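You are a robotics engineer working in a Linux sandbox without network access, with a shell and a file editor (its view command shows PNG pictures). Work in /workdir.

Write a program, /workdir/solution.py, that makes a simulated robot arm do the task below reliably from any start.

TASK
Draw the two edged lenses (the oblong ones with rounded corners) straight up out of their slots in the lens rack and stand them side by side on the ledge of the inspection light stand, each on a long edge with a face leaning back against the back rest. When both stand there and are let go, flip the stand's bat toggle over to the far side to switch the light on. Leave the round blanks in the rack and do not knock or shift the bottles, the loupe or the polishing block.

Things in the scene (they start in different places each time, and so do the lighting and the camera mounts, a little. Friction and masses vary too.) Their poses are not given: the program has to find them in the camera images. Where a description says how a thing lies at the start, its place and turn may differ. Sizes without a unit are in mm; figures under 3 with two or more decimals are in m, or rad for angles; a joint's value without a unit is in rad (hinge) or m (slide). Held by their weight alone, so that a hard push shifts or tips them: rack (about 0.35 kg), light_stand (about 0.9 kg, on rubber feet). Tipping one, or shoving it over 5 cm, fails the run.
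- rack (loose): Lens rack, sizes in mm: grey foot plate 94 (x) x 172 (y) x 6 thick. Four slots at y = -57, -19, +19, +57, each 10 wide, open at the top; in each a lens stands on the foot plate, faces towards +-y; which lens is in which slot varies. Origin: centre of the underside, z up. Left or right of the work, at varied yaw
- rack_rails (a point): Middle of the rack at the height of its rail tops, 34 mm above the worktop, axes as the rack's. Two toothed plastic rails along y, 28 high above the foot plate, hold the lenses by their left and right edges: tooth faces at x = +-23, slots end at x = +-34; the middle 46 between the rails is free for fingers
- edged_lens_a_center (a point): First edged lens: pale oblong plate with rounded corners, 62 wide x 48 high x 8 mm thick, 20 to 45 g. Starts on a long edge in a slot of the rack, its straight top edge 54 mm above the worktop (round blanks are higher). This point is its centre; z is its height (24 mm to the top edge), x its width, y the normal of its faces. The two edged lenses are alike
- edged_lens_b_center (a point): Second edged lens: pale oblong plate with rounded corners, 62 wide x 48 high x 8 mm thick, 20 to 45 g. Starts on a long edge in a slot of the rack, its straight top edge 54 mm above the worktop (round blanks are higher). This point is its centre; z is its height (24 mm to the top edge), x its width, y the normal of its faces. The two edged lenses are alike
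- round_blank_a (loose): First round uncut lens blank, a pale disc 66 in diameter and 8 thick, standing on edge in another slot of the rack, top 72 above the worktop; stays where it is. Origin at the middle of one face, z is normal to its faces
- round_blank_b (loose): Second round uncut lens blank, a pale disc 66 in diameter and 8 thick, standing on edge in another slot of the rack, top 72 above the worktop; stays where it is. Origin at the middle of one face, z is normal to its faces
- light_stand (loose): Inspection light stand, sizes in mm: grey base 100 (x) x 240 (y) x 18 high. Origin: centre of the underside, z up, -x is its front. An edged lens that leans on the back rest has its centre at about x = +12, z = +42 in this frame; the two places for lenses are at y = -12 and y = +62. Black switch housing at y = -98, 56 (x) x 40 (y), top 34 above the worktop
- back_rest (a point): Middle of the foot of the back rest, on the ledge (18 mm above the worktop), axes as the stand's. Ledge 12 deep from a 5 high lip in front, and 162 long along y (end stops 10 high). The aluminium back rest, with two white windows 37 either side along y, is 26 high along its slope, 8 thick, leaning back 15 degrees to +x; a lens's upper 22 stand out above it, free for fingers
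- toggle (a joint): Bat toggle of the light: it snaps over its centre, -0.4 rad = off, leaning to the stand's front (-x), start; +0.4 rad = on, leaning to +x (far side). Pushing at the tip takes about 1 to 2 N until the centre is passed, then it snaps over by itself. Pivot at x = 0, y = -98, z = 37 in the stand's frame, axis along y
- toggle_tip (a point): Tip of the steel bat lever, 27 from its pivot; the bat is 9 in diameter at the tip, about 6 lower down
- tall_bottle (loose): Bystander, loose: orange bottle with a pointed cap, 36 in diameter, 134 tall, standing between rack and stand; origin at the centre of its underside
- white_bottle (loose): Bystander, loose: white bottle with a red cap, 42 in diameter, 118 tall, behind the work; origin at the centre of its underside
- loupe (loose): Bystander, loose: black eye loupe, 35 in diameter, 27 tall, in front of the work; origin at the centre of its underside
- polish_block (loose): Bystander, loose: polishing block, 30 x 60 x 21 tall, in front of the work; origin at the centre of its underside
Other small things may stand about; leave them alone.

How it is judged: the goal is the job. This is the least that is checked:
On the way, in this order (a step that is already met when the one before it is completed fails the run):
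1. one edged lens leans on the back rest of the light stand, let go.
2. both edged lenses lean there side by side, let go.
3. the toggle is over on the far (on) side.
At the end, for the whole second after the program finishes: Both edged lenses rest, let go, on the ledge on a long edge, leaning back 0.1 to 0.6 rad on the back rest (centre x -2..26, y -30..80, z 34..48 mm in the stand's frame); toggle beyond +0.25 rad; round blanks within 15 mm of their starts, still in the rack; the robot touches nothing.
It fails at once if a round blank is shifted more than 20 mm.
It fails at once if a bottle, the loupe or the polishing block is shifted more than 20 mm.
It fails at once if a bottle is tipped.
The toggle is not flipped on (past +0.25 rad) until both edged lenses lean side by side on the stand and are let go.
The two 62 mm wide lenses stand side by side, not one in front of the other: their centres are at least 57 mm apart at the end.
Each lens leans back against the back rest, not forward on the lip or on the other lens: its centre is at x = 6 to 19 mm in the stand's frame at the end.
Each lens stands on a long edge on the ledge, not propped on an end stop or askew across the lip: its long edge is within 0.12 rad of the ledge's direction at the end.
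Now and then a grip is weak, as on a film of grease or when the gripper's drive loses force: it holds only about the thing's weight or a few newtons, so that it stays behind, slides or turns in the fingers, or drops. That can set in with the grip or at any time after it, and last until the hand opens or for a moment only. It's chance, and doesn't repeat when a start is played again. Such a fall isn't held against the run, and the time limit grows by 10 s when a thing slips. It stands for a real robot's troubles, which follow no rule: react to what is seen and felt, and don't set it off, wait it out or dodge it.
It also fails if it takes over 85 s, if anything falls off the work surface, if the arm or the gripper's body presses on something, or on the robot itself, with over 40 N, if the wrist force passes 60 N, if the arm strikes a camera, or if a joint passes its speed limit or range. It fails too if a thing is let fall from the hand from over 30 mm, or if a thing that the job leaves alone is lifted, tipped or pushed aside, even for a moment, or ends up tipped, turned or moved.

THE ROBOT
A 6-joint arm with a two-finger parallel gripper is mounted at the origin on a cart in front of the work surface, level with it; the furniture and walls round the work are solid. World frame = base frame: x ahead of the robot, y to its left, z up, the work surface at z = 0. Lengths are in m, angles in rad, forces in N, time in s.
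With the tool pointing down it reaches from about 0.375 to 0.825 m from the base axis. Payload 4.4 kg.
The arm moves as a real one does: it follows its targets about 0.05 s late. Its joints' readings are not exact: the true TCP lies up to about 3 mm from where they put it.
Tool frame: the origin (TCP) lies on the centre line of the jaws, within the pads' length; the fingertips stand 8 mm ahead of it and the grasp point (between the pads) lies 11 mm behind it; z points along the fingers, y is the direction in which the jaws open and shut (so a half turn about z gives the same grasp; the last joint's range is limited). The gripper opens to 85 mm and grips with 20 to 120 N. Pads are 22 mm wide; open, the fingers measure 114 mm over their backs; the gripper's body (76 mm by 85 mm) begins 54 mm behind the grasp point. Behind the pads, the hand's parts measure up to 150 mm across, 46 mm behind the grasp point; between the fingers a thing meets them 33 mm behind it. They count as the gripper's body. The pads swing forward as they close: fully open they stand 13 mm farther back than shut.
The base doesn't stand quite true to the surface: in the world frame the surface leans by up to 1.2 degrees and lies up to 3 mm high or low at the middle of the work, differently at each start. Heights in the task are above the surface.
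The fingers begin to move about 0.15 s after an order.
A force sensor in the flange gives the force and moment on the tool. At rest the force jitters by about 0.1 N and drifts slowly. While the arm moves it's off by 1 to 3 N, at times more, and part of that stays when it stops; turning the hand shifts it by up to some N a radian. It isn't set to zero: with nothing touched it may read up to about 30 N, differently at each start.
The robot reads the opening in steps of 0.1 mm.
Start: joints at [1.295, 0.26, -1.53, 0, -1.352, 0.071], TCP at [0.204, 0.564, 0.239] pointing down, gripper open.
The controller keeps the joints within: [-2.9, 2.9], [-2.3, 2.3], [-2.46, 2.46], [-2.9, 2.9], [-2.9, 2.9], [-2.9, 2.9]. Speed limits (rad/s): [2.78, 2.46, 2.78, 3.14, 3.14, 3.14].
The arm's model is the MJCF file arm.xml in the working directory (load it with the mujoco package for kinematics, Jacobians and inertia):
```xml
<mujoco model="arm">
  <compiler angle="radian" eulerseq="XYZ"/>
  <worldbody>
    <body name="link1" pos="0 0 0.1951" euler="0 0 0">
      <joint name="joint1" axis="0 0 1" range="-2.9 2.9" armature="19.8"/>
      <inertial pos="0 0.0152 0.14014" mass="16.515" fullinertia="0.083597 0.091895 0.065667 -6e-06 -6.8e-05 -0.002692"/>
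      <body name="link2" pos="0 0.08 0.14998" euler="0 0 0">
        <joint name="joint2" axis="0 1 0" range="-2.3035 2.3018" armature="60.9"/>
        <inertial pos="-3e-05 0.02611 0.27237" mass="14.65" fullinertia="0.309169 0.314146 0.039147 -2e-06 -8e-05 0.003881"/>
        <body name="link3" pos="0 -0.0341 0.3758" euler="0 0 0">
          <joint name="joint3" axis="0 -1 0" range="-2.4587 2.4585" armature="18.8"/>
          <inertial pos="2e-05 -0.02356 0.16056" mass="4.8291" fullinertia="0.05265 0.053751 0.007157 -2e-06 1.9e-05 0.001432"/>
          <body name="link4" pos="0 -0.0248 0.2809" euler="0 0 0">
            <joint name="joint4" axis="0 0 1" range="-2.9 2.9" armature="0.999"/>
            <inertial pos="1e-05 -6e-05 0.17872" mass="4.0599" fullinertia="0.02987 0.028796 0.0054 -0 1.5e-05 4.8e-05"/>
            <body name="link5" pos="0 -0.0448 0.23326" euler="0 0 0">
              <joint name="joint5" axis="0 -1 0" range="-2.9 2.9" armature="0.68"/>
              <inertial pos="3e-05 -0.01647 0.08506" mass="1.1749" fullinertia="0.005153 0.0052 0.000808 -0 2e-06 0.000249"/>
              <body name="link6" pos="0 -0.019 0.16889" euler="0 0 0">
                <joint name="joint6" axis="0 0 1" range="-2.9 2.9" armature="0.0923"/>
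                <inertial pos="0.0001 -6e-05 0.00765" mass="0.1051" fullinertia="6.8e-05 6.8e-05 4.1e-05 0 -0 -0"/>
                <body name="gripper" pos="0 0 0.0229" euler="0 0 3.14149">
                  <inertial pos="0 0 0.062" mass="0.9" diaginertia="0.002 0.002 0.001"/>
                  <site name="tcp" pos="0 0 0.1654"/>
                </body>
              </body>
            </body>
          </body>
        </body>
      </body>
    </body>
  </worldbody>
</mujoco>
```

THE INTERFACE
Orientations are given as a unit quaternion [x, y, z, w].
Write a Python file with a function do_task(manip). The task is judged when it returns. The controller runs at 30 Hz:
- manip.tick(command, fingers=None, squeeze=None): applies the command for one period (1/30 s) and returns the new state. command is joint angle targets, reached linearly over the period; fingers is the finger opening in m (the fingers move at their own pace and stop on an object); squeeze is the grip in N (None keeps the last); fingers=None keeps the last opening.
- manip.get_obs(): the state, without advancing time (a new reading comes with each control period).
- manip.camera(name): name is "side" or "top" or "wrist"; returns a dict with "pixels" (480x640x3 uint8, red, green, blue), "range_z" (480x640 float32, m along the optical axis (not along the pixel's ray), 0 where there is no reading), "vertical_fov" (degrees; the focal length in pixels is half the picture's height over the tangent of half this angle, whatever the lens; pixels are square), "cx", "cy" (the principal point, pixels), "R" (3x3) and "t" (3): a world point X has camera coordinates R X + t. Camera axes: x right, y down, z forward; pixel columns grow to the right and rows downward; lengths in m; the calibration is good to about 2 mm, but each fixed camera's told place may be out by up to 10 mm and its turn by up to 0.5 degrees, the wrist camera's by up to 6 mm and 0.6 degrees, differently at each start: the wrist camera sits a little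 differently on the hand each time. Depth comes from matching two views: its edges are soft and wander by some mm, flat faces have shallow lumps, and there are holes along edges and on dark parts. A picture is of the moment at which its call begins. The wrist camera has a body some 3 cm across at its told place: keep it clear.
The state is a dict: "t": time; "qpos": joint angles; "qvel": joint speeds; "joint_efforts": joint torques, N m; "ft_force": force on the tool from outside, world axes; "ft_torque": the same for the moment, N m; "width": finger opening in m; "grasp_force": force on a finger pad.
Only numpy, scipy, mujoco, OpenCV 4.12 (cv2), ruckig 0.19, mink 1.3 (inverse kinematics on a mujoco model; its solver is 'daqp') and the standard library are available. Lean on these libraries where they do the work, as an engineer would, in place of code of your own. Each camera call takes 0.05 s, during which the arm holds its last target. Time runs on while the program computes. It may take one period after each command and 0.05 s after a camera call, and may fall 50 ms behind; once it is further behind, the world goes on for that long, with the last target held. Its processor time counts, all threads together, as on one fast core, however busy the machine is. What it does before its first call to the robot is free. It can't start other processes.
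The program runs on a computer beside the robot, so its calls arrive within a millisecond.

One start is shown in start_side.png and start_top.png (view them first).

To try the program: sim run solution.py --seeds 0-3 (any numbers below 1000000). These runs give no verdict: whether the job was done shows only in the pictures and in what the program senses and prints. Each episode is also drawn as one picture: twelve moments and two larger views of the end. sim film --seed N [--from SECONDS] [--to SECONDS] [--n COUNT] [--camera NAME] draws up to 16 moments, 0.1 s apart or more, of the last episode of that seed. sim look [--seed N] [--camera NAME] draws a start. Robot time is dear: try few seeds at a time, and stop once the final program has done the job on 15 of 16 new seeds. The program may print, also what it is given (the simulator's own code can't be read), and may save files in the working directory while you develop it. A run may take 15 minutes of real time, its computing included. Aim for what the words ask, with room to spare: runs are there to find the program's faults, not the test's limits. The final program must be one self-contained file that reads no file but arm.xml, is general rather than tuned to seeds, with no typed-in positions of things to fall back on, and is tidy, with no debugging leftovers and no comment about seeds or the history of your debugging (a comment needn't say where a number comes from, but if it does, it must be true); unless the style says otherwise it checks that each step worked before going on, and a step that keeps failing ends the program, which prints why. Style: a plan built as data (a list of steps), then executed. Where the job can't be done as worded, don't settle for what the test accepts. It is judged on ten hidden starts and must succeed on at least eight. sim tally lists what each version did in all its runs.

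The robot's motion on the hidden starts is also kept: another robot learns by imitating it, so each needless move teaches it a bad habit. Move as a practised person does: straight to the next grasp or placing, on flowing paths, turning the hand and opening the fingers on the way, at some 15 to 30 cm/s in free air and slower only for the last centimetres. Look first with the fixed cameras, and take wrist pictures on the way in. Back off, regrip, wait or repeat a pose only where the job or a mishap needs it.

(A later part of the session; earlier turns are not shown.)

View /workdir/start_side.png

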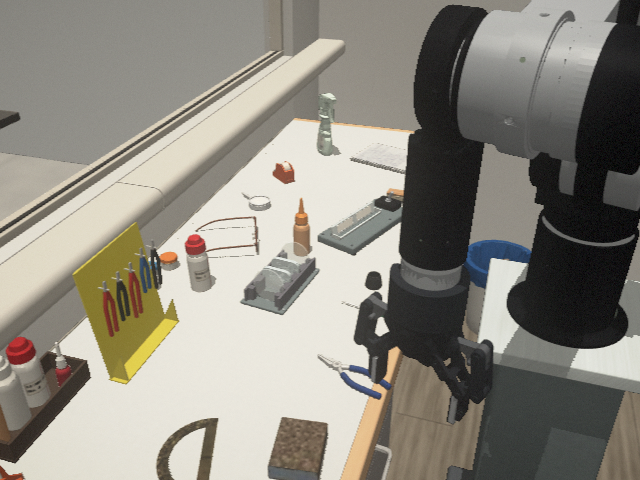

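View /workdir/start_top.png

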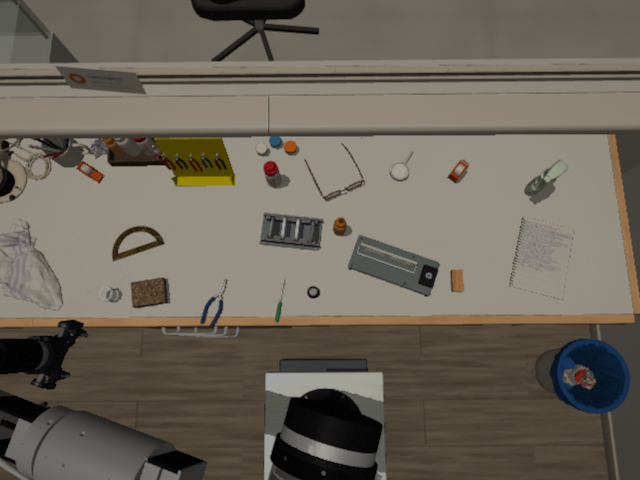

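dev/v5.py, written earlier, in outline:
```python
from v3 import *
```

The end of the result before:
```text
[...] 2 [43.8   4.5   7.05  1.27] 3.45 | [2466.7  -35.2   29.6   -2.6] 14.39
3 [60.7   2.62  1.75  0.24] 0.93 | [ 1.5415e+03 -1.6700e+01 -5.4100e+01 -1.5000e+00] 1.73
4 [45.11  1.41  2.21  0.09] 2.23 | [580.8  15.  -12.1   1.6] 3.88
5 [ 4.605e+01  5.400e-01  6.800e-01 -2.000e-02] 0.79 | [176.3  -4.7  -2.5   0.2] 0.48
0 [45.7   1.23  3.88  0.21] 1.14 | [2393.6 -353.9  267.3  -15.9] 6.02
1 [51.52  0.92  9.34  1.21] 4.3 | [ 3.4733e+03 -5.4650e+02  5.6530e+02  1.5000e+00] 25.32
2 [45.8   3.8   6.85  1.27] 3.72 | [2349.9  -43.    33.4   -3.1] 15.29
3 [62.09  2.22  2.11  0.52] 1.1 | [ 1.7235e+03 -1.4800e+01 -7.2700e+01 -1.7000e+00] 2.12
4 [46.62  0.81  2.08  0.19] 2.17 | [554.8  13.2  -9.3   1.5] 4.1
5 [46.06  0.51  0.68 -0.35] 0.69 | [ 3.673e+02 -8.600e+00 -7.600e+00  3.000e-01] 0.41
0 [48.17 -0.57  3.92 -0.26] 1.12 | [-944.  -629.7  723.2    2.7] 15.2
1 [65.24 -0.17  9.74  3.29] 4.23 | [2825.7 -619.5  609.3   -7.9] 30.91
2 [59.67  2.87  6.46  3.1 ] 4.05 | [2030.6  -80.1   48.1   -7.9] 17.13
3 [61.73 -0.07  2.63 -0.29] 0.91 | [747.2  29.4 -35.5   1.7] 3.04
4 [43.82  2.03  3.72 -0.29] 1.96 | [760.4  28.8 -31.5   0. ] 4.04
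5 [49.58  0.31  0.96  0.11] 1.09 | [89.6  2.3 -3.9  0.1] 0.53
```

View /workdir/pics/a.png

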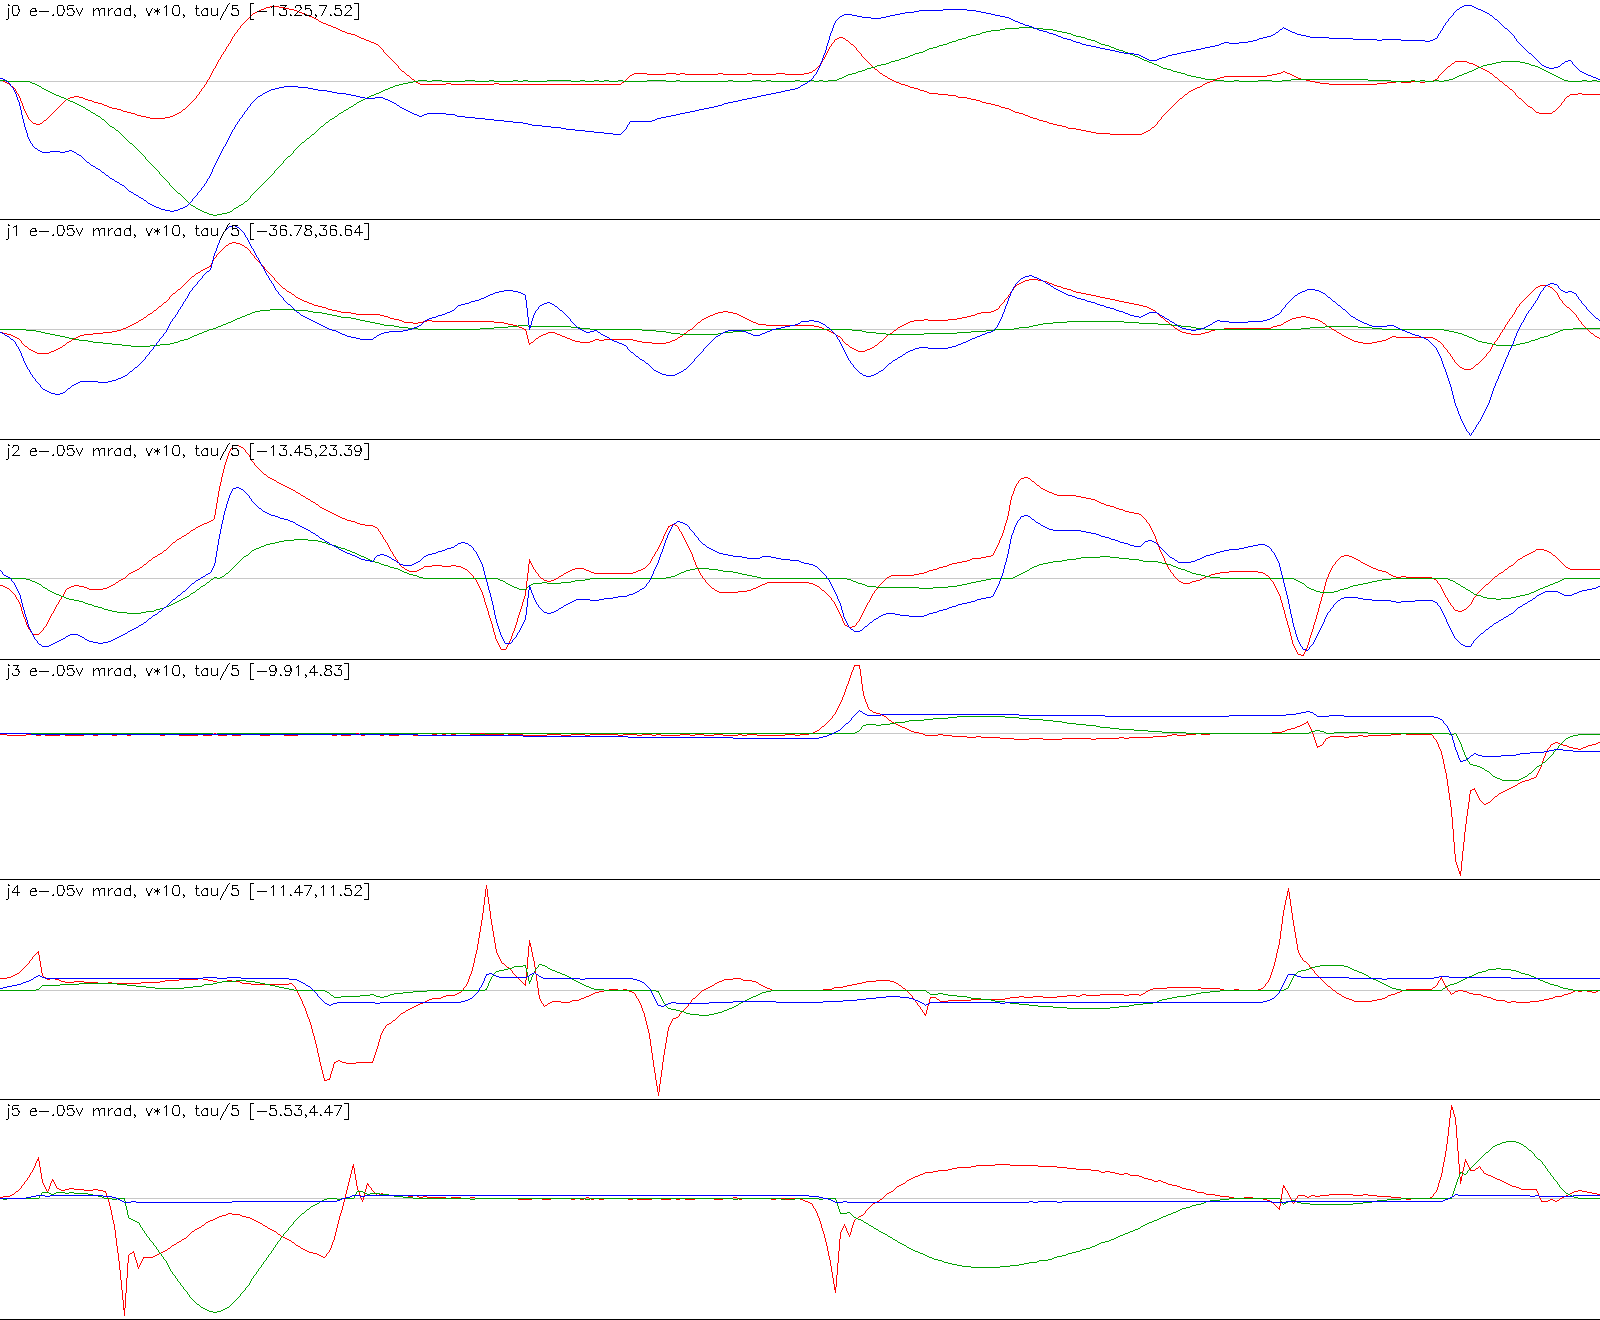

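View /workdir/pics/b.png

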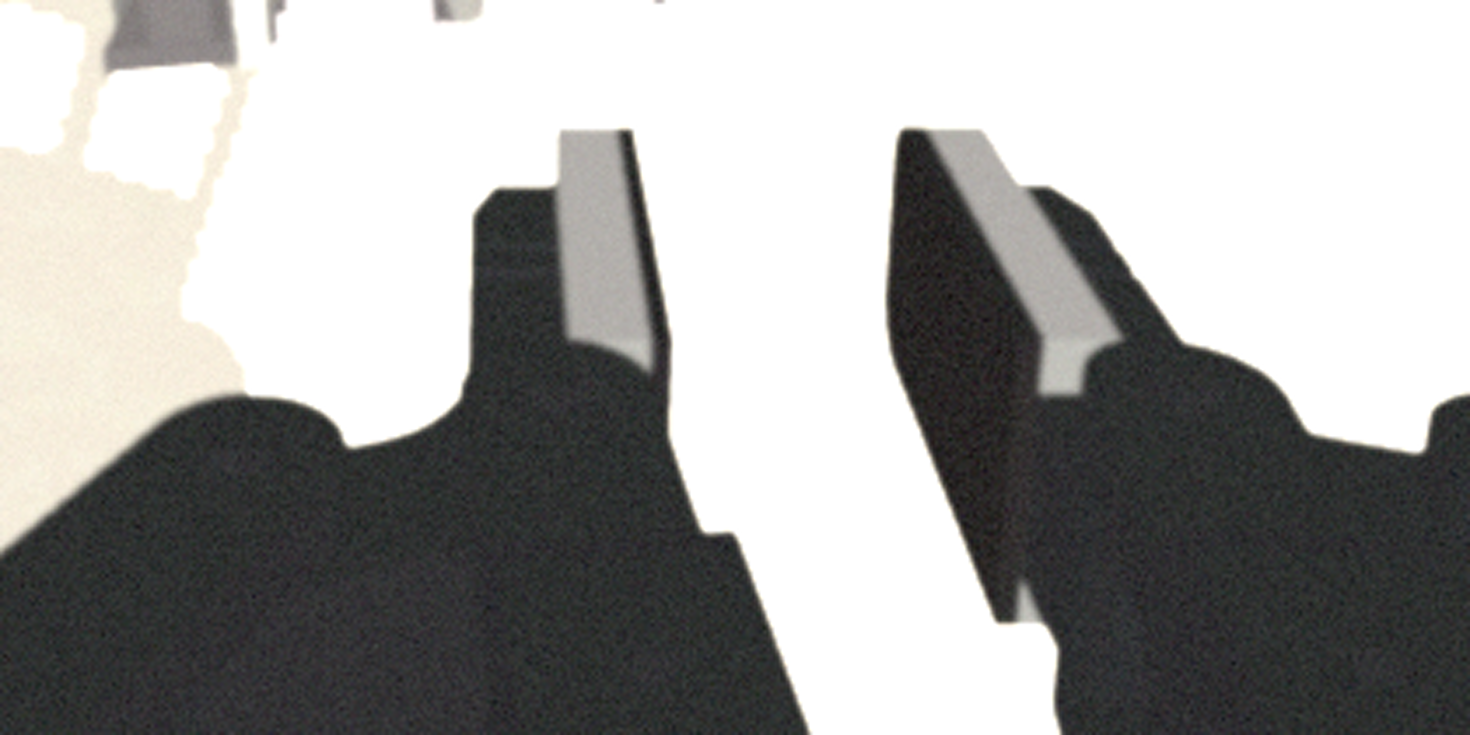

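```bash
cd /workdir; cat > dev/v6.py <<'E'
from v5 import *
np.set_printoptions(suppress=True,linewidth=200)
Z=[]
for fn in sorted(glob.glob('data/look_*.pkl')):
    d=pickle.load(open(fn,'rb'));qc=np.array([q for q,o in d['tr']]);g=lambda k:np.array([o[k] for q,o in d['tr']])
    q,v,tau,t=g('qpos'),g('qvel'),g('joint_efforts'),g('t');G=[];In=[]
    acc=np.gradient(v,t,axis=0)
    for a,b,c in zip(q,v,acc):
        D.qpos[:]=a;D.qvel[:]=0;mujoco.mj_forward(m,D);G.append(D.qfrc_bias.copy());D.qvel[:]=b;mujoco.mj_forward(m,D);D.qacc[:]=c;r=np.zeros(6);mujoco.mj_rne(m,D,1,r);In.append(r+m.dof_armature*c)
    Z.append((qc,q,v,tau,t,np.array(G),np.array(In)))
S=[]
for j in range(6):
    A=[];y=[];E=[]
    for qc,q,v,tau,t,G,In in Z:
        u=(tau-G)[:,j];c=qc[:,j];vc=np.r_[0,np.diff(c)*30]
        for i in range(5,len(t)):
            if t[i]-t[i-4]>.14: continue
            e=c-q[:,j]
            A.append([e[i]-e[i-1],v[i,j]-v[i-1,j],vc[i]-vc[i-1],vc[i-1]-vc[i-2],vc[i-2]-vc[i-3],(e[i]+e[i-1])/60,(vc[i]+vc[i-1])/60]);y.append(u[i]-u[i-1]);E.append([np.abs(vc[i]),np.abs(np.diff(qc[i-1:i+1],axis=0)).max()*30,abs(e[i])])
    A=np.array(A);y=np.array(y);E=np.array(E)
    for nm,k in(('slow',E[:,1]<.2),('fast',E[:,0]>.35)):
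        if k.sum()<15: continue
        w=np.ones(k.sum())
        for _ in range(20):
            c=np.linalg.lstsq(A[k]*w[:,None],y[k]*w,rcond=None)[0];r=A[k]@c-y[k];w=1/np.sqrt(1+(r/(2*np.median(abs(r))))**2)
        print(j,nm,k.sum(),c.round(1),np.median(abs(r)).round(3),r.std().round(3),y[k].std().round(3))
        if nm=='slow': cs=c
    n=len(y)//4; S.append((f'j{j} res, |vc|*10',np.c_[(y-A@cs)[-n:],E[-n:,0]*y.std()*3]))
    for qc,q,v,tau,t,G,In in Z:
        k=abs(v[:,j])>.02
        if k.sum()>10: print('   fric',np.linalg.lstsq(np.c_[np.sign(v[k,j]),v[k,j],np.ones(k.sum())],(tau-In)[k,j],rcond=None)[0].round(2),end='')
    print()
cv2.imwrite('pics/a.png',plot(S))
E
python dev/v6.py
```

```text
0 slow 499 [ 6060.7  -443.3    64.5   -64.6   184.1 22255.   -964.8] 0.174 0.269 1.861
0 fast 283 [-508.9  -15.9 -112.7  924.7 -757.4   10.6   -0.9] 0.029 0.073 1.317
   fric [20.59 14.27 -0.54]   fric [20.52 13.6  -0.59]   fric [ 10.63  13.53 -10.63]   fric [20.62 14.14  0.32]
1 slow 499 [ 7944.9  -608.9    86.5     3.8   179.9 31588.9 -1356.4] 0.283 0.628 6.117
1 fast 184 [7803.  -583.8  323.8 -412.2  312.  -139.3   17.8] 0.209 1.224 10.434
   fric [34.02 39.92  1.18]   fric [34.67 39.63 -0.07]   fric [34.87 39.74  0.19]   fric [36.   35.78 -0.81]
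2 slow 499 [ 4897.9  -255.9    -9.     14.9    40.7 19346.1  -832.8] 0.16 0.256 5.185
2 fast 188 [4653.  -244.3  106.5 -205.4  130.7 -111.1    7.2] 0.132 0.213 2.113
   fric [26.61 29.43  0.17]   fric [26.53 29.81 -0.07]   fric [26.57 29.62 -0.01]   fric [26.59 29.41 -0.26]
3 slow 499 [1506.2  -29.6  -19.1  -13.9   -0.4 5924.3 -250.4] 0.017 0.029 0.401
   fric [ 6.41  3.15 -0.09]   fric [ 6.35  3.5  -0.06]   fric [ 6.41  3.28 -0.06]   fric [ 6.41  3.13 -0.07]
4 slow 499 [1426.8  -27.9  -29.2    1.4   -5.1 5501.9 -241.2] 0.021 0.038 1.042
   fric [6.49 1.92 0.07]   fric [ 6.49  1.95 -0.01]   fric [6.48 1.95 0.01]   fric [ 6.5   1.86 -0.04]
5 slow 499 [ 399.7   -2.2   -9.6   -2.1   -2.8 1600.5  -69.1] 0.006 0.009 0.086
5 fast 271 [261.1  -1.9  -6.   -1.1  -2.9   2.7  -0.1] 0.005 0.007 0.011
   fric [0.71 0.16 0.  ]   fric [ 0.71  0.16 -0.  ]   fric [ 0.71  0.16 -0.  ]   fric [0.71 0.15 0.  ]
```

```bash
cd /workdir; cat > dev/v7.py <<'E'
exec(open('dev/v6.py').read().split('S=[]')[0])
KP=np.array([8000,8000,5000,1500,1500,400.]);KD=np.array([600,600,260,30,30,2.2])
S=[]
qc,q,v,tau,t,G,In=Z[3]
def ref(tt):
    T=np.c_[t-1/30,t].ravel();Q=np.stack([np.r_[qc[:1],qc[:-1]],qc],1).reshape(-1,6);return np.stack([np.interp(tt,T,Q[:,j]) for j in range(6)],1)
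L=.042;r=ref(t-L);rv=(ref(t-L+.016)-ref(t-L-.016))/.032
I=tau-G-KP*(r-q)-KD*(rv-v)
for i in list(range(5,20))+list(range(68,90))+list(range(135,165))+list(range(238,258)): print(i,rv[i].round(2),((I[i]-I[i-1])*30/(KP*((r-q)[i]+(r-q)[i-1])/2)).round(1))
cv2.imwrite('pics/a.png',plot([(f'I{j}',np.c_[I[:,j],(tau-G)[:,j]]) for j in range(6)]))
E
python dev/v7.py
```

View /workdir/pics/a.png

```text
5 [-0.02 -0.04 -0.05  0.    0.01  0.01] [-6.7  2.7  3.3 10.5  3.2  5.5]
6 [-0.04 -0.06 -0.07  0.    0.01  0.01] [-3.   4.8  3.4  5.3  3.7  5. ]
7 [-0.05 -0.08 -0.1   0.    0.02  0.01] [1.7 3.8 3.6 6.8 2.9 3.7]
8 [-0.06 -0.1  -0.12  0.    0.02  0.01] [ 2.1  3.5  3.8 -6.3  3.7  3.5]
9 [-0.08 -0.12 -0.15  0.    0.03  0.02] [ 2.5  3.6  3.4 15.2  4.1  4.3]
10 [-0.09 -0.15 -0.18  0.    0.04  0.02] [ 3.7  3.8  3.4 -1.3  3.8  3.2]
11 [-0.11 -0.17 -0.22  0.    0.04  0.02] [3.6 3.4 3.7 4.4 3.9 4. ]
12 [-0.13 -0.2  -0.25 -0.    0.05  0.02] [ 3.2  3.7  3.6 -0.8  3.9  4. ]
13 [-0.15 -0.23 -0.28 -0.    0.05  0.03] [3.6 3.8 3.6 5.9 3.7 3.3]
14 [-0.18 -0.26 -0.32 -0.    0.06  0.03] [1.6 1.5 1.8 3.  2.  3.3]
15 [-0.2  -0.29 -0.35 -0.    0.06  0.03] [-0.6 -0.6 -0.8  0.3 -0.2 -2.1]
16 [-0.23 -0.32 -0.38 -0.    0.07  0.03] [-0.9 -0.1 -0.6 -1.8 -0.8 -0.1]
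17 [-0.25 -0.35 -0.42 -0.    0.07  0.03] [-1.8 -0.8 -1.   4.9 -0.6 -1. ]
18 [-0.28 -0.37 -0.45 -0.    0.07  0.03] [-2.3 -0.8 -0.8  1.9  0.1 -1.2]
19 [-0.31 -0.4  -0.47 -0.    0.07  0.02] [-1.  -0.5 -0.8 -1.  -1.3  1.2]
68 [-0.43  0.55  0.61  0.   -0.06 -0.  ] [-2.6  0.  -0.   1.  -0.9  0.5]
69 [-0.39  0.52  0.59  0.   -0.07  0.01] [-3.5  0.4  0.1 -6.5 -0.2  0.4]
70 [-0.36  0.49  0.56  0.   -0.07  0.01] [-3.6  0.4  0.2  1.8 -0.3  0.8]
71 [-0.33  0.46  0.53  0.   -0.07  0.02] [-2.3  0.3  0.2  8.7  0.   0.5]
72 [-0.3   0.43  0.5   0.   -0.07  0.02] [ -1.1   0.3   0.2 -10.4  -0.    0.4]
73 [-0.27  0.4   0.47  0.   -0.07  0.03] [-2.7  0.7  0.3 -1.4 -0.1  1.7]
74 [-0.24  0.37  0.44  0.   -0.07  0.03] [-2.   0.1  0.1 18.2  0.  14.8]
75 [-0.21  0.34  0.4   0.   -0.07  0.03] [-1.7  0.6  0.4 -1.1  0.  -0.7]
76 [-0.19  0.3   0.36  0.   -0.06  0.03] [ -1.5   0.5   0.3 -12.9  -0.1  -3.1]
77 [-0.17  0.27  0.33  0.   -0.06  0.03] [-0.8  0.5  0.4  2.   0.1  3. ]
78 [-0.15  0.24  0.29  0.   -0.05  0.02] [-1.2  0.9  0.7  5.2  0.5 -1.3]
79 [-0.12  0.21  0.25  0.   -0.05  0.02] [2.9 4.4 4.1 6.3 4.  3.3]
80 [-0.11  0.18  0.22  0.   -0.04  0.02] [ 3.6  3.8  4.1 -6.7  4.   3.8]
81 [-0.09  0.15  0.18  0.   -0.03  0.02] [ 4.7  3.9  4.1 10.1  4.2  4.4]
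82 [-0.07  0.12  0.15  0.   -0.03  0.01] [ 3.3  4.6  4.2 -6.5  3.9  3.6]
83 [-0.06  0.1   0.12  0.   -0.02  0.01] [6.1 3.8 4.2 6.7 4.2 7.3]
84 [-0.04  0.07  0.09  0.   -0.02  0.01] [ 2.8  4.3  4.3 11.9  4.1  0.8]
85 [-0.03  0.05  0.07  0.   -0.01  0.01] [ 5.4  4.6  4.2 -1.6  4.   3.8]
86 [-0.02  0.04  0.05  0.   -0.01  0.  ] [7.6 3.9 4.9 4.5 4.4 9.4]
87 [-0.01  0.02  0.03  0.   -0.01  0.  ] [11.5  5.1  4.8  2.   4.   3.5]
88 [-0.01  0.01  0.01  0.   -0.    0.  ] [-24.7   3.6   5.1   4.5   4.5   3.2]
89 [-0.  0.  0.  0. -0.  0.] [6.7 5.2 5.1 1.  4.  7.5]
135 [ 0.   -0.02  0.01 -0.   -0.03  0.  ] [ 3.8  3.4  4.8 12.7  1.9 73.5]
136 [ 0.   -0.03  0.02 -0.   -0.05  0.  ] [  4.9   4.4   3.8  -0.8   2.2 -86.7]
137 [ 0.   -0.05  0.03 -0.   -0.07  0.  ] [   2.8    3.5    2.9   -1.1    2.3 -187.6]
138 [ 0.   -0.06  0.04 -0.   -0.1   0.  ] [    3.1     3.1     4.     13.7     2.6 -2061.1]
139 [ 0.   -0.08  0.05 -0.   -0.13  0.  ] [   2.9    4.     3.4   -6.9    3.7 -507.6]
140 [ 0.   -0.09  0.06 -0.   -0.15  0.  ] [ 0.8  2.9  3.2  4.6  3.6 39.4]
141 [ 0.   -0.11  0.07 -0.   -0.18  0.  ] [   1.7    3.7    4.     5.     3.8 -540.2]
142 [ 0.   -0.12  0.08 -0.   -0.2   0.  ] [   7.3    3.8    3.5    5.4    3.2 -104.2]
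143 [ 0.   -0.13  0.09 -0.   -0.22  0.  ] [ -2.6   3.7   3.8   5.4   3.9 -31.6]
144 [ 0.   -0.14  0.1  -0.   -0.24  0.  ] [   6.2    3.1    3.6    3.1    2.9 -668.9]
145 [ 0.   -0.14  0.11 -0.   -0.25  0.  ] [  3.3   4.6   4.    1.8   3.3 267. ]
146 [ 0.   -0.14  0.12 -0.   -0.26  0.  ] [   3.4    2.3    3.6    7.7    2.9 7484.2]
147 [ 0.   -0.14  0.12 -0.   -0.26  0.  ] [  1.6   7.8   3.8  10.3   3.1 409.7]
148 [ 0.   -0.14  0.13 -0.   -0.26  0.  ] [ 4.5  4.1  4.3 -3.3  2.7  6.7]
149 [ 0.   -0.13  0.13 -0.   -0.26  0.  ] [   2.     6.3    4.4    5.1    2.5 -970.6]
150 [ 0.   -0.12  0.13 -0.   -0.25  0.  ] [  3.2   3.1   1.8   7.4   2.9 -22.4]
151 [ 0.   -0.11  0.12 -0.   -0.23  0.  ] [   1.9    3.6    0.7   -3.4    3.1 -462.2]
152 [ 0.   -0.1   0.12 -0.   -0.22  0.  ] [  4.9   4.2   4.1   3.9   3.2 433.2]
153 [ 0.   -0.09  0.11 -0.   -0.2   0.  ] [   3.9    3.9    4.9    6.6    2.4 1827. ]
154 [ 0.   -0.08  0.09 -0.   -0.17  0.  ] [   1.     3.     3.1    4.     3.9 -899. ]
155 [ 0.   -0.06  0.08 -0.   -0.15  0.  ] [   3.     4.2    4.4    5.4    4.  1287.1]
156 [ 0.   -0.05  0.07 -0.   -0.12  0.  ] [  2.9   3.8   4.1   2.    3.7 -38. ]
157 [ 0.   -0.04  0.05 -0.   -0.09  0.  ] [   1.8    3.9    2.2   13.4    6.5 -231.8]
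158 [ 0.   -0.03  0.04 -0.   -0.06  0.  ] [   5.9    3.2    3.3    1.7    8.5 -481.7]
159 [ 0.   -0.02  0.02 -0.   -0.04  0.  ] [ 2.   4.3  3.9 -0.4  9.3 25.7]
160 [ 0.   -0.01  0.01 -0.   -0.02  0.  ] [  2.4   2.6   1.9   3.3  11.8 201.2]
161 [ 0.   -0.    0.   -0.   -0.01  0.  ] [   4.2    4.8    2.     3.8   23.5 -262.7]
162 [ 0. -0.  0. -0. -0.  0.] [  1.6   3.7   3.2   5.2  50.2 -17.5]
163 [0. 0. 0. 0. 0. 0.] [  0.7   5.6   3.6   2.6  39.3 -36.5]
164 [0. 0. 0. 0. 0. 0.] [   2.8    2.6    5.8    7.1   11.4 1246.1]
238 [ 0.24  0.24  0.31  0.02 -0.16 -0.14] [-1.2  0.2  0.1 -1.9  0.1  7.2]
239 [ 0.22  0.22  0.3   0.02 -0.15 -0.13] [-0.8  0.5  0.4 83.2  0.2  5.2]
240 [ 0.2   0.21  0.28  0.02 -0.14 -0.12] [ 3.   3.5  3.7 13.5  3.8  1.1]
241 [ 0.19  0.2   0.26  0.02 -0.13 -0.11] [ 3.1  4.1  3.8 11.3  3.7 -0.5]
242 [ 0.17  0.18  0.24  0.02 -0.12 -0.1 ] [ 4.2  3.8  3.8 -4.8  3.4  4.8]
243 [ 0.15  0.17  0.22  0.01 -0.11 -0.09] [3.9 4.1 3.9 4.2 4.3 2.1]
244 [ 0.14  0.15  0.2   0.01 -0.1  -0.08] [  3.4   3.7   4.2 -20.5   3.5   0.2]
245 [ 0.12  0.14  0.18  0.01 -0.09 -0.08] [ 4.2  4.2  3.9 36.   4.   3.6]
246 [ 0.11  0.12  0.16  0.01 -0.08 -0.07] [ 4.3  4.   4.4 44.7  4.3 11.3]
247 [ 0.09  0.11  0.14  0.01 -0.07 -0.06] [   5.     4.2    4.3 -477.1    2.8    0. ]
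248 [ 0.08  0.09  0.12  0.01 -0.06 -0.05] [ 3.2  4.5  4.8 98.2  6.5 21.8]
249 [ 0.07  0.08  0.1   0.01 -0.05 -0.04] [   7.     3.9    5.1 -946.2    3.8  -21.8]
250 [ 0.05  0.06  0.08  0.   -0.04 -0.03] [  2.1  10.2   4.8 -13.4   6.1  34.6]
251 [ 0.04  0.05  0.07  0.   -0.03 -0.03] [  5.6  -8.4   6.7 -28.1   4.4  17.1]
252 [ 0.03  0.04  0.05  0.   -0.03 -0.02] [   3.     4.     6.3 -176.1    4.3   48.6]
253 [ 0.02  0.03  0.04  0.   -0.02 -0.01] [ 13.6   0.8   4.4 180.6   6.5  18.5]
254 [ 0.02  0.02  0.03  0.   -0.01 -0.01] [  8.2   0.4   6.4 -85.9  10.2 -50. ]
255 [ 0.01  0.01  0.02  0.   -0.01 -0.01] [-11.2   3.6   3.8 167.3  12.9 -31.1]
256 [ 0.    0.01  0.01  0.   -0.   -0.  ] [  5.4 335.9   4.1  -1.2   6.6  10.2]
257 [ 0.  0.  0.  0. -0. -0.] [  2.3 -20.8   5.5  25.7  -5.  -13. ]
```

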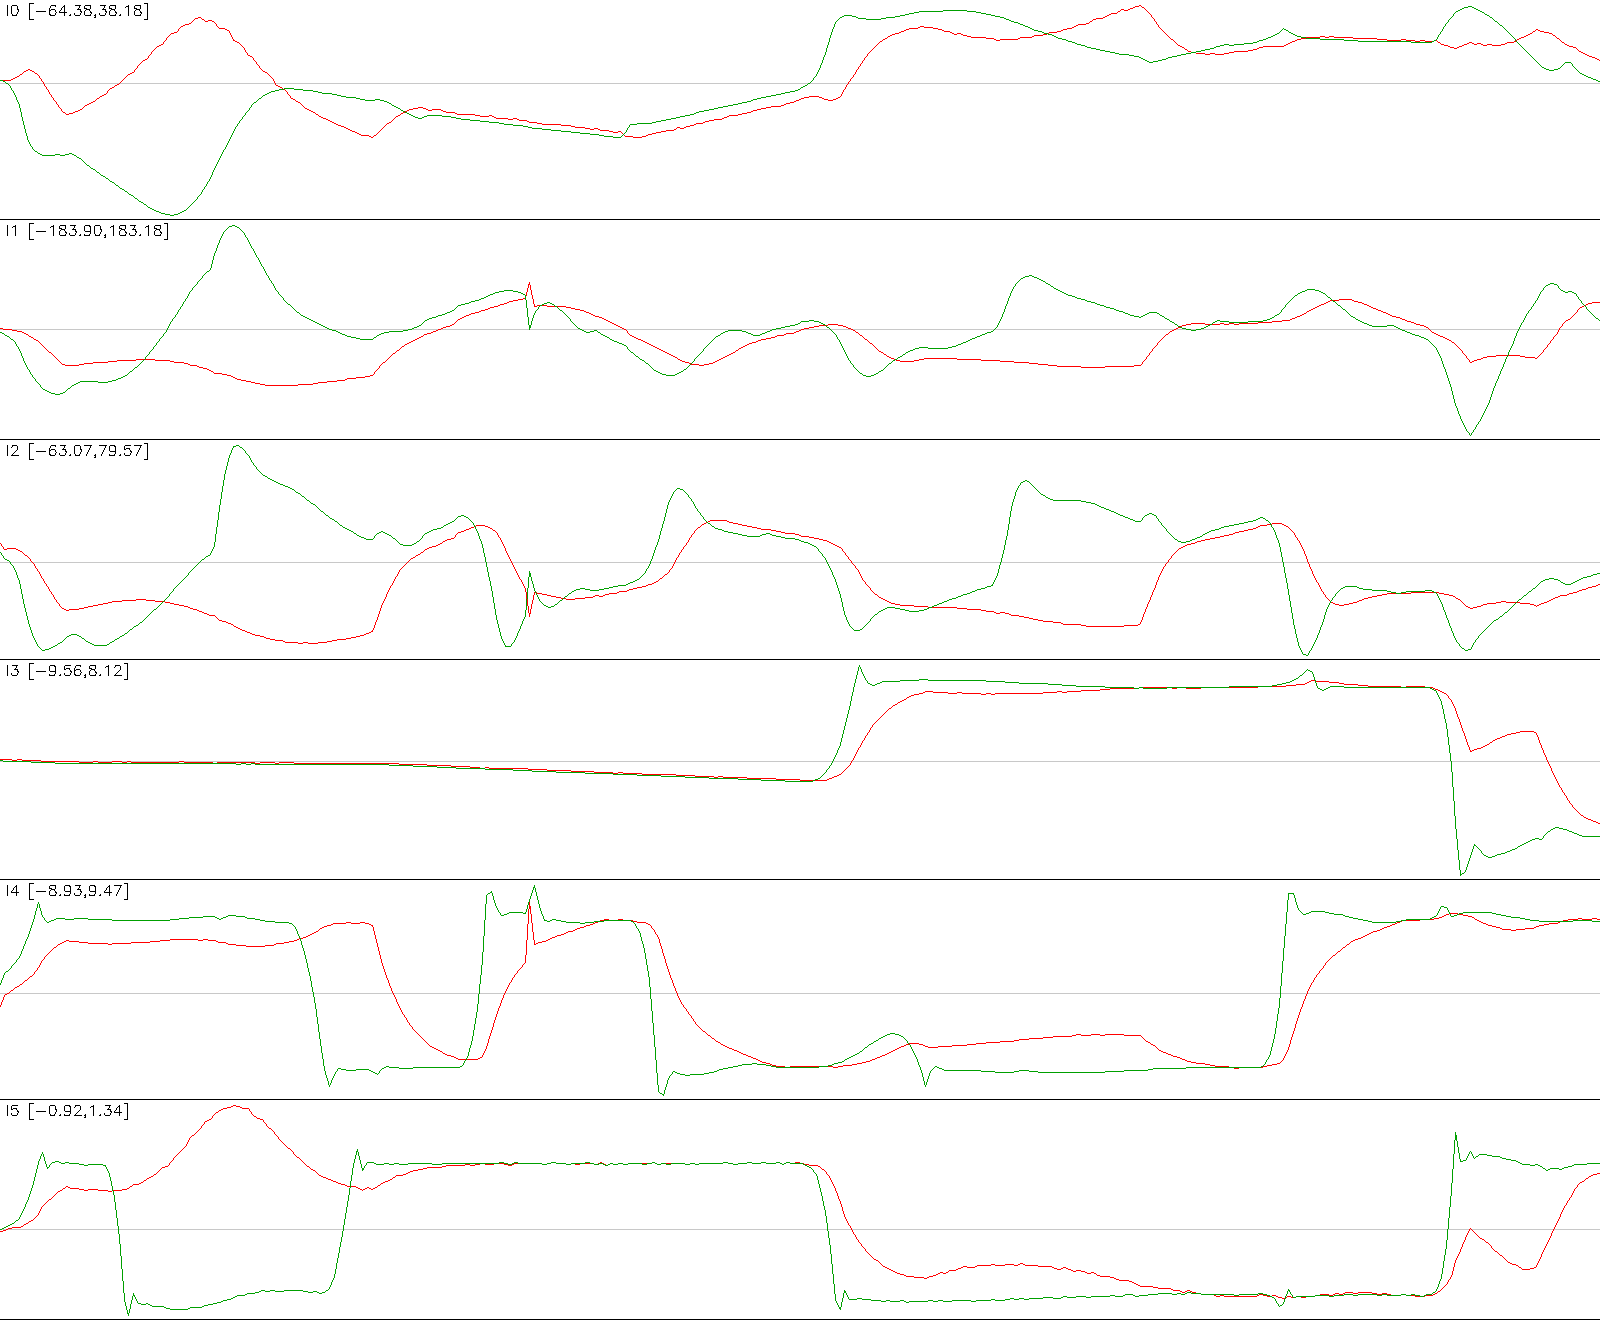

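```bash
cd /workdir; cat > dev/p1_head.py <<'E'
"""Stand two edged lenses from the rack on the inspection light, then switch it on.

The top camera finds the rack and the stand roughly. Wrist depth pictures, taken on
the way in and calibrated against the finger pads, fix them to about a millimetre.
The job is the list of steps in PLAN; each step checks its own result.
Lengths are in m and angles in rad, except in tables that say mm.
"""
from collections import namedtuple

import cv2
import mink
import mujoco
import numpy as np
import ruckig
from scipy.optimize import least_squares
from scipy.spatial.transform import Rotation

MM = 1e-3
PERIOD = 1 / 30
CAMERA_TIME = 0.05


class StepFailed(Exception):
    """A step did not have the effect it should have."""


# ---------------------------------------------------------------- rigid frames

def frame(x=0.0, y=0.0, z=0.0, rx=0.0, ry=0.0, rz=0.0):
    """4x4 pose from a place and turns about z, then the new x, then the new y."""
    pose = np.eye(4)
    pose[:3, :3] = Rotation.from_euler("ZXY", [rz, rx, ry]).as_matrix()
    pose[:3, 3] = x, y, z
    return pose


def out_of(pose, points):
    """Points given in `pose`, in its parent's coordinates."""
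    return points @ pose[:3, :3].T + pose[:3, 3]


def into(pose, points):
    """Points given in the parent's coordinates, in those of `pose`."""
    return (points - pose[:3, 3]) @ pose[:3, :3]


def heading(pose):
    return np.arctan2(pose[1, 0], pose[0, 0])


def wrap(angle):
    return (angle + np.pi) % (2 * np.pi) - np.pi


def raised(pose, height):
    return frame(z=height) @ pose


def at_height(pose, z):
    return raised(pose, z - pose[2, 3])


inv = np.linalg.inv
DOWNWARD = frame(rx=np.pi)


E
cat > dev/p2_arm.py <<'E'
# ---------------------------------------------------------------- the arm

Pace = namedtuple("Pace", "speed acceleration jerk")
FREE = Pace(0.28, 0.8, 5.0)
NEAR = Pace(0.07, 0.35, 3.0)
TOUCH = Pace(0.025, 0.2, 2.0)
TURN_RADIUS = 0.16  # a turn of the hand is paced like an arc of this radius


class Stroke:
    """A jerk-limited straight move. Strokes add up, so overlapping ones round corners."""

    def __init__(self, delta, pace):
        self.delta, self.time = delta, 0.0
        self.length = max(np.linalg.norm(delta[:3]), TURN_RADIUS * np.linalg.norm(delta[3:]), 1e-6)
        request = ruckig.InputParameter(1)
        request.target_position = [self.length]
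        request.max_velocity, request.max_acceleration, request.max_jerk = ([v] for v in pace)
        self.profile = ruckig.Trajectory(1)
        ruckig.Ruckig(1).calculate(request, self.profile)

    def time_left(self):
        return self.profile.duration - self.time

    def way_left(self, ahead):
        time = np.clip(self.time + ahead, 0.0, self.profile.duration)
        return self.delta * (1 - self.profile.at_time(time)[0][0] / self.length)


class Arm:
    """Cartesian motion. The hand's state is x, y, z and its turns from pointing down."""

    # Joint servo and friction, identified from recorded moves of this arm.
    STIFFNESS = np.array([8000.0, 8000.0, 5000.0, 1500.0, 1500.0, 400.0])
    DAMPING = np.array([600.0, 600.0, 260.0, 30.0, 30.0, 2.2])
    INTEGRAL_RATE, INTEGRAL_BELOW_SPEED = 4.0, 0.3
    DRY_FRICTION = np.array([20.6, 34.7, 26.6, 6.4, 6.5, 0.7])
    VISCOUS_FRICTION = np.array([14.0, 40.0, 29.5, 3.2, 2.0, 0.16])

    def __init__(self, manip):
        self.manip = manip
        self.model = mujoco.MjModel.from_xml_path("arm.xml")
        self.data = mujoco.MjData(self.model)
        self.configuration = mink.Configuration(self.model)
        self.task = mink.FrameTask("tcp", "site", position_cost=1.0, orientation_cost=0.3)
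        self.limits = [mink.ConfigurationLimit(self.model)]
        self.obs = manip.get_obs()
        self.q = np.array(self.obs["qpos"])
        self.command = self.q.copy()
        self.offset, self.integral = np.zeros(6), np.zeros(6)
        self.goal = self.state_of(self.pose(), self.q[0])
        self.strokes, self.owed_time = [], 0.0
        self.fingers = self.squeeze = None

    def pose(self):
        """The TCP's pose by the joint readings."""
        self.configuration.update(self.obs["qpos"])
        return self.configuration.get_transform_frame_to_world("tcp", "site").as_matrix()

    def goal_pose(self):
        return self.pose_of(self.goal)

    @staticmethod
    def pose_of(state):
        return frame(*state) @ DOWNWARD

    @staticmethod
    def state_of(pose, bearing=None):
        """The heading is taken on the branch that the last joint can reach."""
        rz, rx, ry = Rotation.from_matrix((pose @ DOWNWARD)[:3, :3]).as_euler("ZXY")
        bearing = np.arctan2(pose[1, 3], pose[0, 3])
        return np.r_[pose[:3, 3], rx, ry, bearing + wrap(rz - bearing)]

    def solve(self, pose, q, iterations=2):
        self.configuration.update(q)
        self.task.set_target(mink.SE3.from_matrix(pose))
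        for _ in range(iterations):
            step = mink.solve_ik(self.configuration, [self.task], 1.0, "daqp", 1e-6, limits=self.limits)
            self.configuration.integrate_inplace(step, 1.0)
        return self.configuration.q

    def state(self, ahead=0.0):
        return self.goal - sum(stroke.way_left(ahead) for stroke in self.strokes)

    def time_left(self):
        return max((stroke.time_left() for stroke in self.strokes), default=0.0)

    def head_for(self, pose, pace=FREE):
        """Start a stroke that ends at `pose`, on top of those under way."""
        goal = self.state_of(pose)
        self.strokes.append(Stroke(goal - self.goal, pace))
        self.goal = goal

    def servo_offset(self, q, speed, acceleration, duration):
        """Target offset that makes the servo supply the torque for inertia and friction."""
        self.data.qpos[:] = q
        mujoco.mj_forward(self.model, self.data)
        torque = np.zeros(6)
        mujoco.mj_mulM(self.model, self.data, torque, acceleration)
        torque += self.DRY_FRICTION * np.tanh(speed / 0.004) + self.VISCOUS_FRICTION * speed
        lag = self.DAMPING / self.STIFFNESS / duration
        offset = (torque / self.STIFFNESS - self.integral + lag * self.offset) / (1 + lag)
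        if np.abs(q + offset - self.command).max() < self.INTEGRAL_BELOW_SPEED * PERIOD:
            self.integral += self.INTEGRAL_RATE * duration * (offset + self.offset) / 2
        self.offset = offset
        return offset

    def tick(self, extra_time=0.0):
        duration = PERIOD + extra_time + self.owed_time
        self.owed_time = 0.0
        for stroke in self.strokes:
            stroke.time += duration
        self.strokes = [stroke for stroke in self.strokes if stroke.time_left() > 0]
        q = self.solve(self.pose_of(self.state()), self.q)
        q_next = self.solve(self.pose_of(self.state(PERIOD)), q)
        before, after = (q - self.q) / duration, (q_next - q) / PERIOD
        acceleration = 2 * (after - before) / (duration + PERIOD)
        self.command = q + self.servo_offset(q, (before + after) / 2, acceleration, duration)
        self.q = q
        self.obs = self.manip.tick(self.command, self.fingers, self.squeeze)

    def run(self, leave=0.0, until=None):
        """Move on until `leave` seconds of motion remain; True if `until` ended it sooner."""
        while self.time_left() > leave:
            self.tick()
            if until and until():
                return True
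        return False

    def wait(self, seconds, until=None):
        for _ in range(round(seconds / PERIOD)):
            self.tick()
            if until and until():
                return True
        return False

    def brake(self, seconds=0.2):
        """Give up the strokes under way and run out smoothly."""
        here = self.state()
        velocity = (here - self.state(-PERIOD)) / PERIOD
        speed = max(np.linalg.norm(velocity[:3]), TURN_RADIUS * np.linalg.norm(velocity[3:]), 1e-4)
        stroke = Stroke(velocity * seconds, Pace(speed, 2 * speed / seconds, 4 * speed / seconds ** 2))
        stroke.time = stroke.profile.duration / 2
        self.strokes, self.goal = [stroke], here + stroke.way_left(0.0)

    def stop_here(self):
        """End a slow move on contact: hold the pose that was actually reached."""
        self.strokes, self.goal = [], self.state_of(self.pose())
        self.q = self.solve(self.goal_pose(), self.q)

    def picture(self, name):
        """The target stands still during a picture; the ticks round it make up for that."""
        if self.strokes:
            self.tick(CAMERA_TIME / 2)
            self.owed_time = CAMERA_TIME / 2
        return self.manip.camera(name)


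E
cat > dev/fake.py <<'E'
import numpy as np, mujoco
class Fake:
    KP=np.array([8000,8000,5000,1500,1500,400.]);KD=np.array([600,600,260,30,30,2.2])
    def __init__(s,q0=[1.295,0.26,-1.53,0,-1.352,0.071]):
        s.m=m=mujoco.MjModel.from_xml_path('arm.xml');m.opt.timestep=1/1200;m.dof_frictionloss[:]=[20.6,34.7,26.6,6.4,6.5,.71];m.dof_damping[:]=[14,40,29.5,3.2,1.95,.16]
        m.dof_solimp[:,:2]=.9999;m.dof_solref[:,0]=.004
        s.d=mujoco.MjData(m);s.g=mujoco.MjData(m);s.d.qpos[:]=q0;s.h=[np.array(q0,float)]*100;s.I=np.zeros(6);s.log=[]
    def adv(s,c,n):
        a=s.h[-1]
        for i in range(n):
            s.h.append(a+(c-a)*(i+1)/n);r=s.h[-52];rv=(s.h[-42]-s.h[-62])*60
            e=r-s.d.qpos
            if abs(rv).max()<.3:s.I+=4*e/1200
            if i%5==0: s.g.qpos[:]=s.d.qpos;mujoco.mj_forward(s.m,s.g)
            s.d.qfrc_applied[:]=s.KP*(e+s.I)+s.KD*(rv-s.d.qvel)+s.g.qfrc_bias;mujoco.mj_step(s.m,s.d)
            if i%10==9:s.log.append(np.r_[s.d.time,s.d.site_xpos[0]])
    def tick(s,c,f=None,q=None): s.adv(np.array(c),40);return s.get_obs()
    def camera(s,n): s.adv(s.h[-1],60)
    def get_obs(s): return dict(t=s.d.time,qpos=s.d.qpos.copy(),qvel=s.d.qvel.copy())
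E
cat > dev/t1.py <<'E'
exec(open('dev/p1_head.py').read()+open('dev/p2_arm.py').read())
import sys,pickle,time;sys.path.insert(0,'dev')
from fake import Fake
from v5 import plot,fk
d=pickle.load(open('data/look_594_-244.pkl','rb'));f=Fake(d['tr'][0][1]['qpos']);E=[]
for q,o in d['tr']:
    if o['t']-d['tr'][0][1]['t']-f.d.time>.03:f.camera(0)
    E.append(f.tick(q)['qpos']-o['qpos'])
print('replica error mrad',(np.std(E,0)*1e3).round(2))
S=[]
for ff,comp in((0,0),(1,0),(1,1)):
    f=Fake();a=Arm(f);R=[]
    if not ff:a.servo_offset=lambda *x:0
    t0=a.tick
    def tick(x=0.):t0(x);R.append(np.r_[f.d.time,a.state()[:3]])
    a.tick=tick
    def pic():
        if comp:a.picture(0)
        else:f.camera(0);R.append(np.r_[f.d.time,a.state()[:3]])
    P=lambda x,y,z,yaw,t=0:frame(x,y,z,rz=yaw,rx=t)@DOWNWARD
    a.head_for(P(.55,-.2,.18,.3));a.run(.35);pic();a.head_for(P(.54,-.17,.09,.3));a.run(.25);pic();a.head_for(P(.54,-.17,.046,.3),NEAR);a.run();a.wait(.4)
    a.head_for(P(.54,-.17,.08,.3),NEAR);a.run(.35);a.head_for(P(.54,-.17,.195,.3));a.run(.35);a.head_for(P(.55,.35,.195,1.6,.26));a.run(.45);a.head_for(P(.55,.35,.1,1.6,.26));a.run(.5);pic();a.run(.25);pic();a.head_for(P(.55,.35,.066,1.6,.26),NEAR);a.run(.3);a.head_for(P(.55,.35,.058,1.6,.26),TOUCH);a.run();a.wait(.4)
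    L=np.array(f.log);R=np.array(R);ref=np.stack([np.interp(L[:,0]-.043,R[:,0],R[:,j]) for j in(1,2,3)],1)
    S+=[(f'ff{ff} comp{comp} err mm',np.clip((L[:,1:]-ref)*1e3,-5,5)),('speed',np.linalg.norm(np.diff(L[:,1:],axis=0),axis=1)*120)]
cv2.imwrite('pics/a.png',plot(S));print(f.d.time)
E
python dev/t1.py
```

View /workdir/pics/a.png

```text
replica error mrad [1.89 1.3  1.4  0.3  0.49 0.57]
10.466666666665267
```

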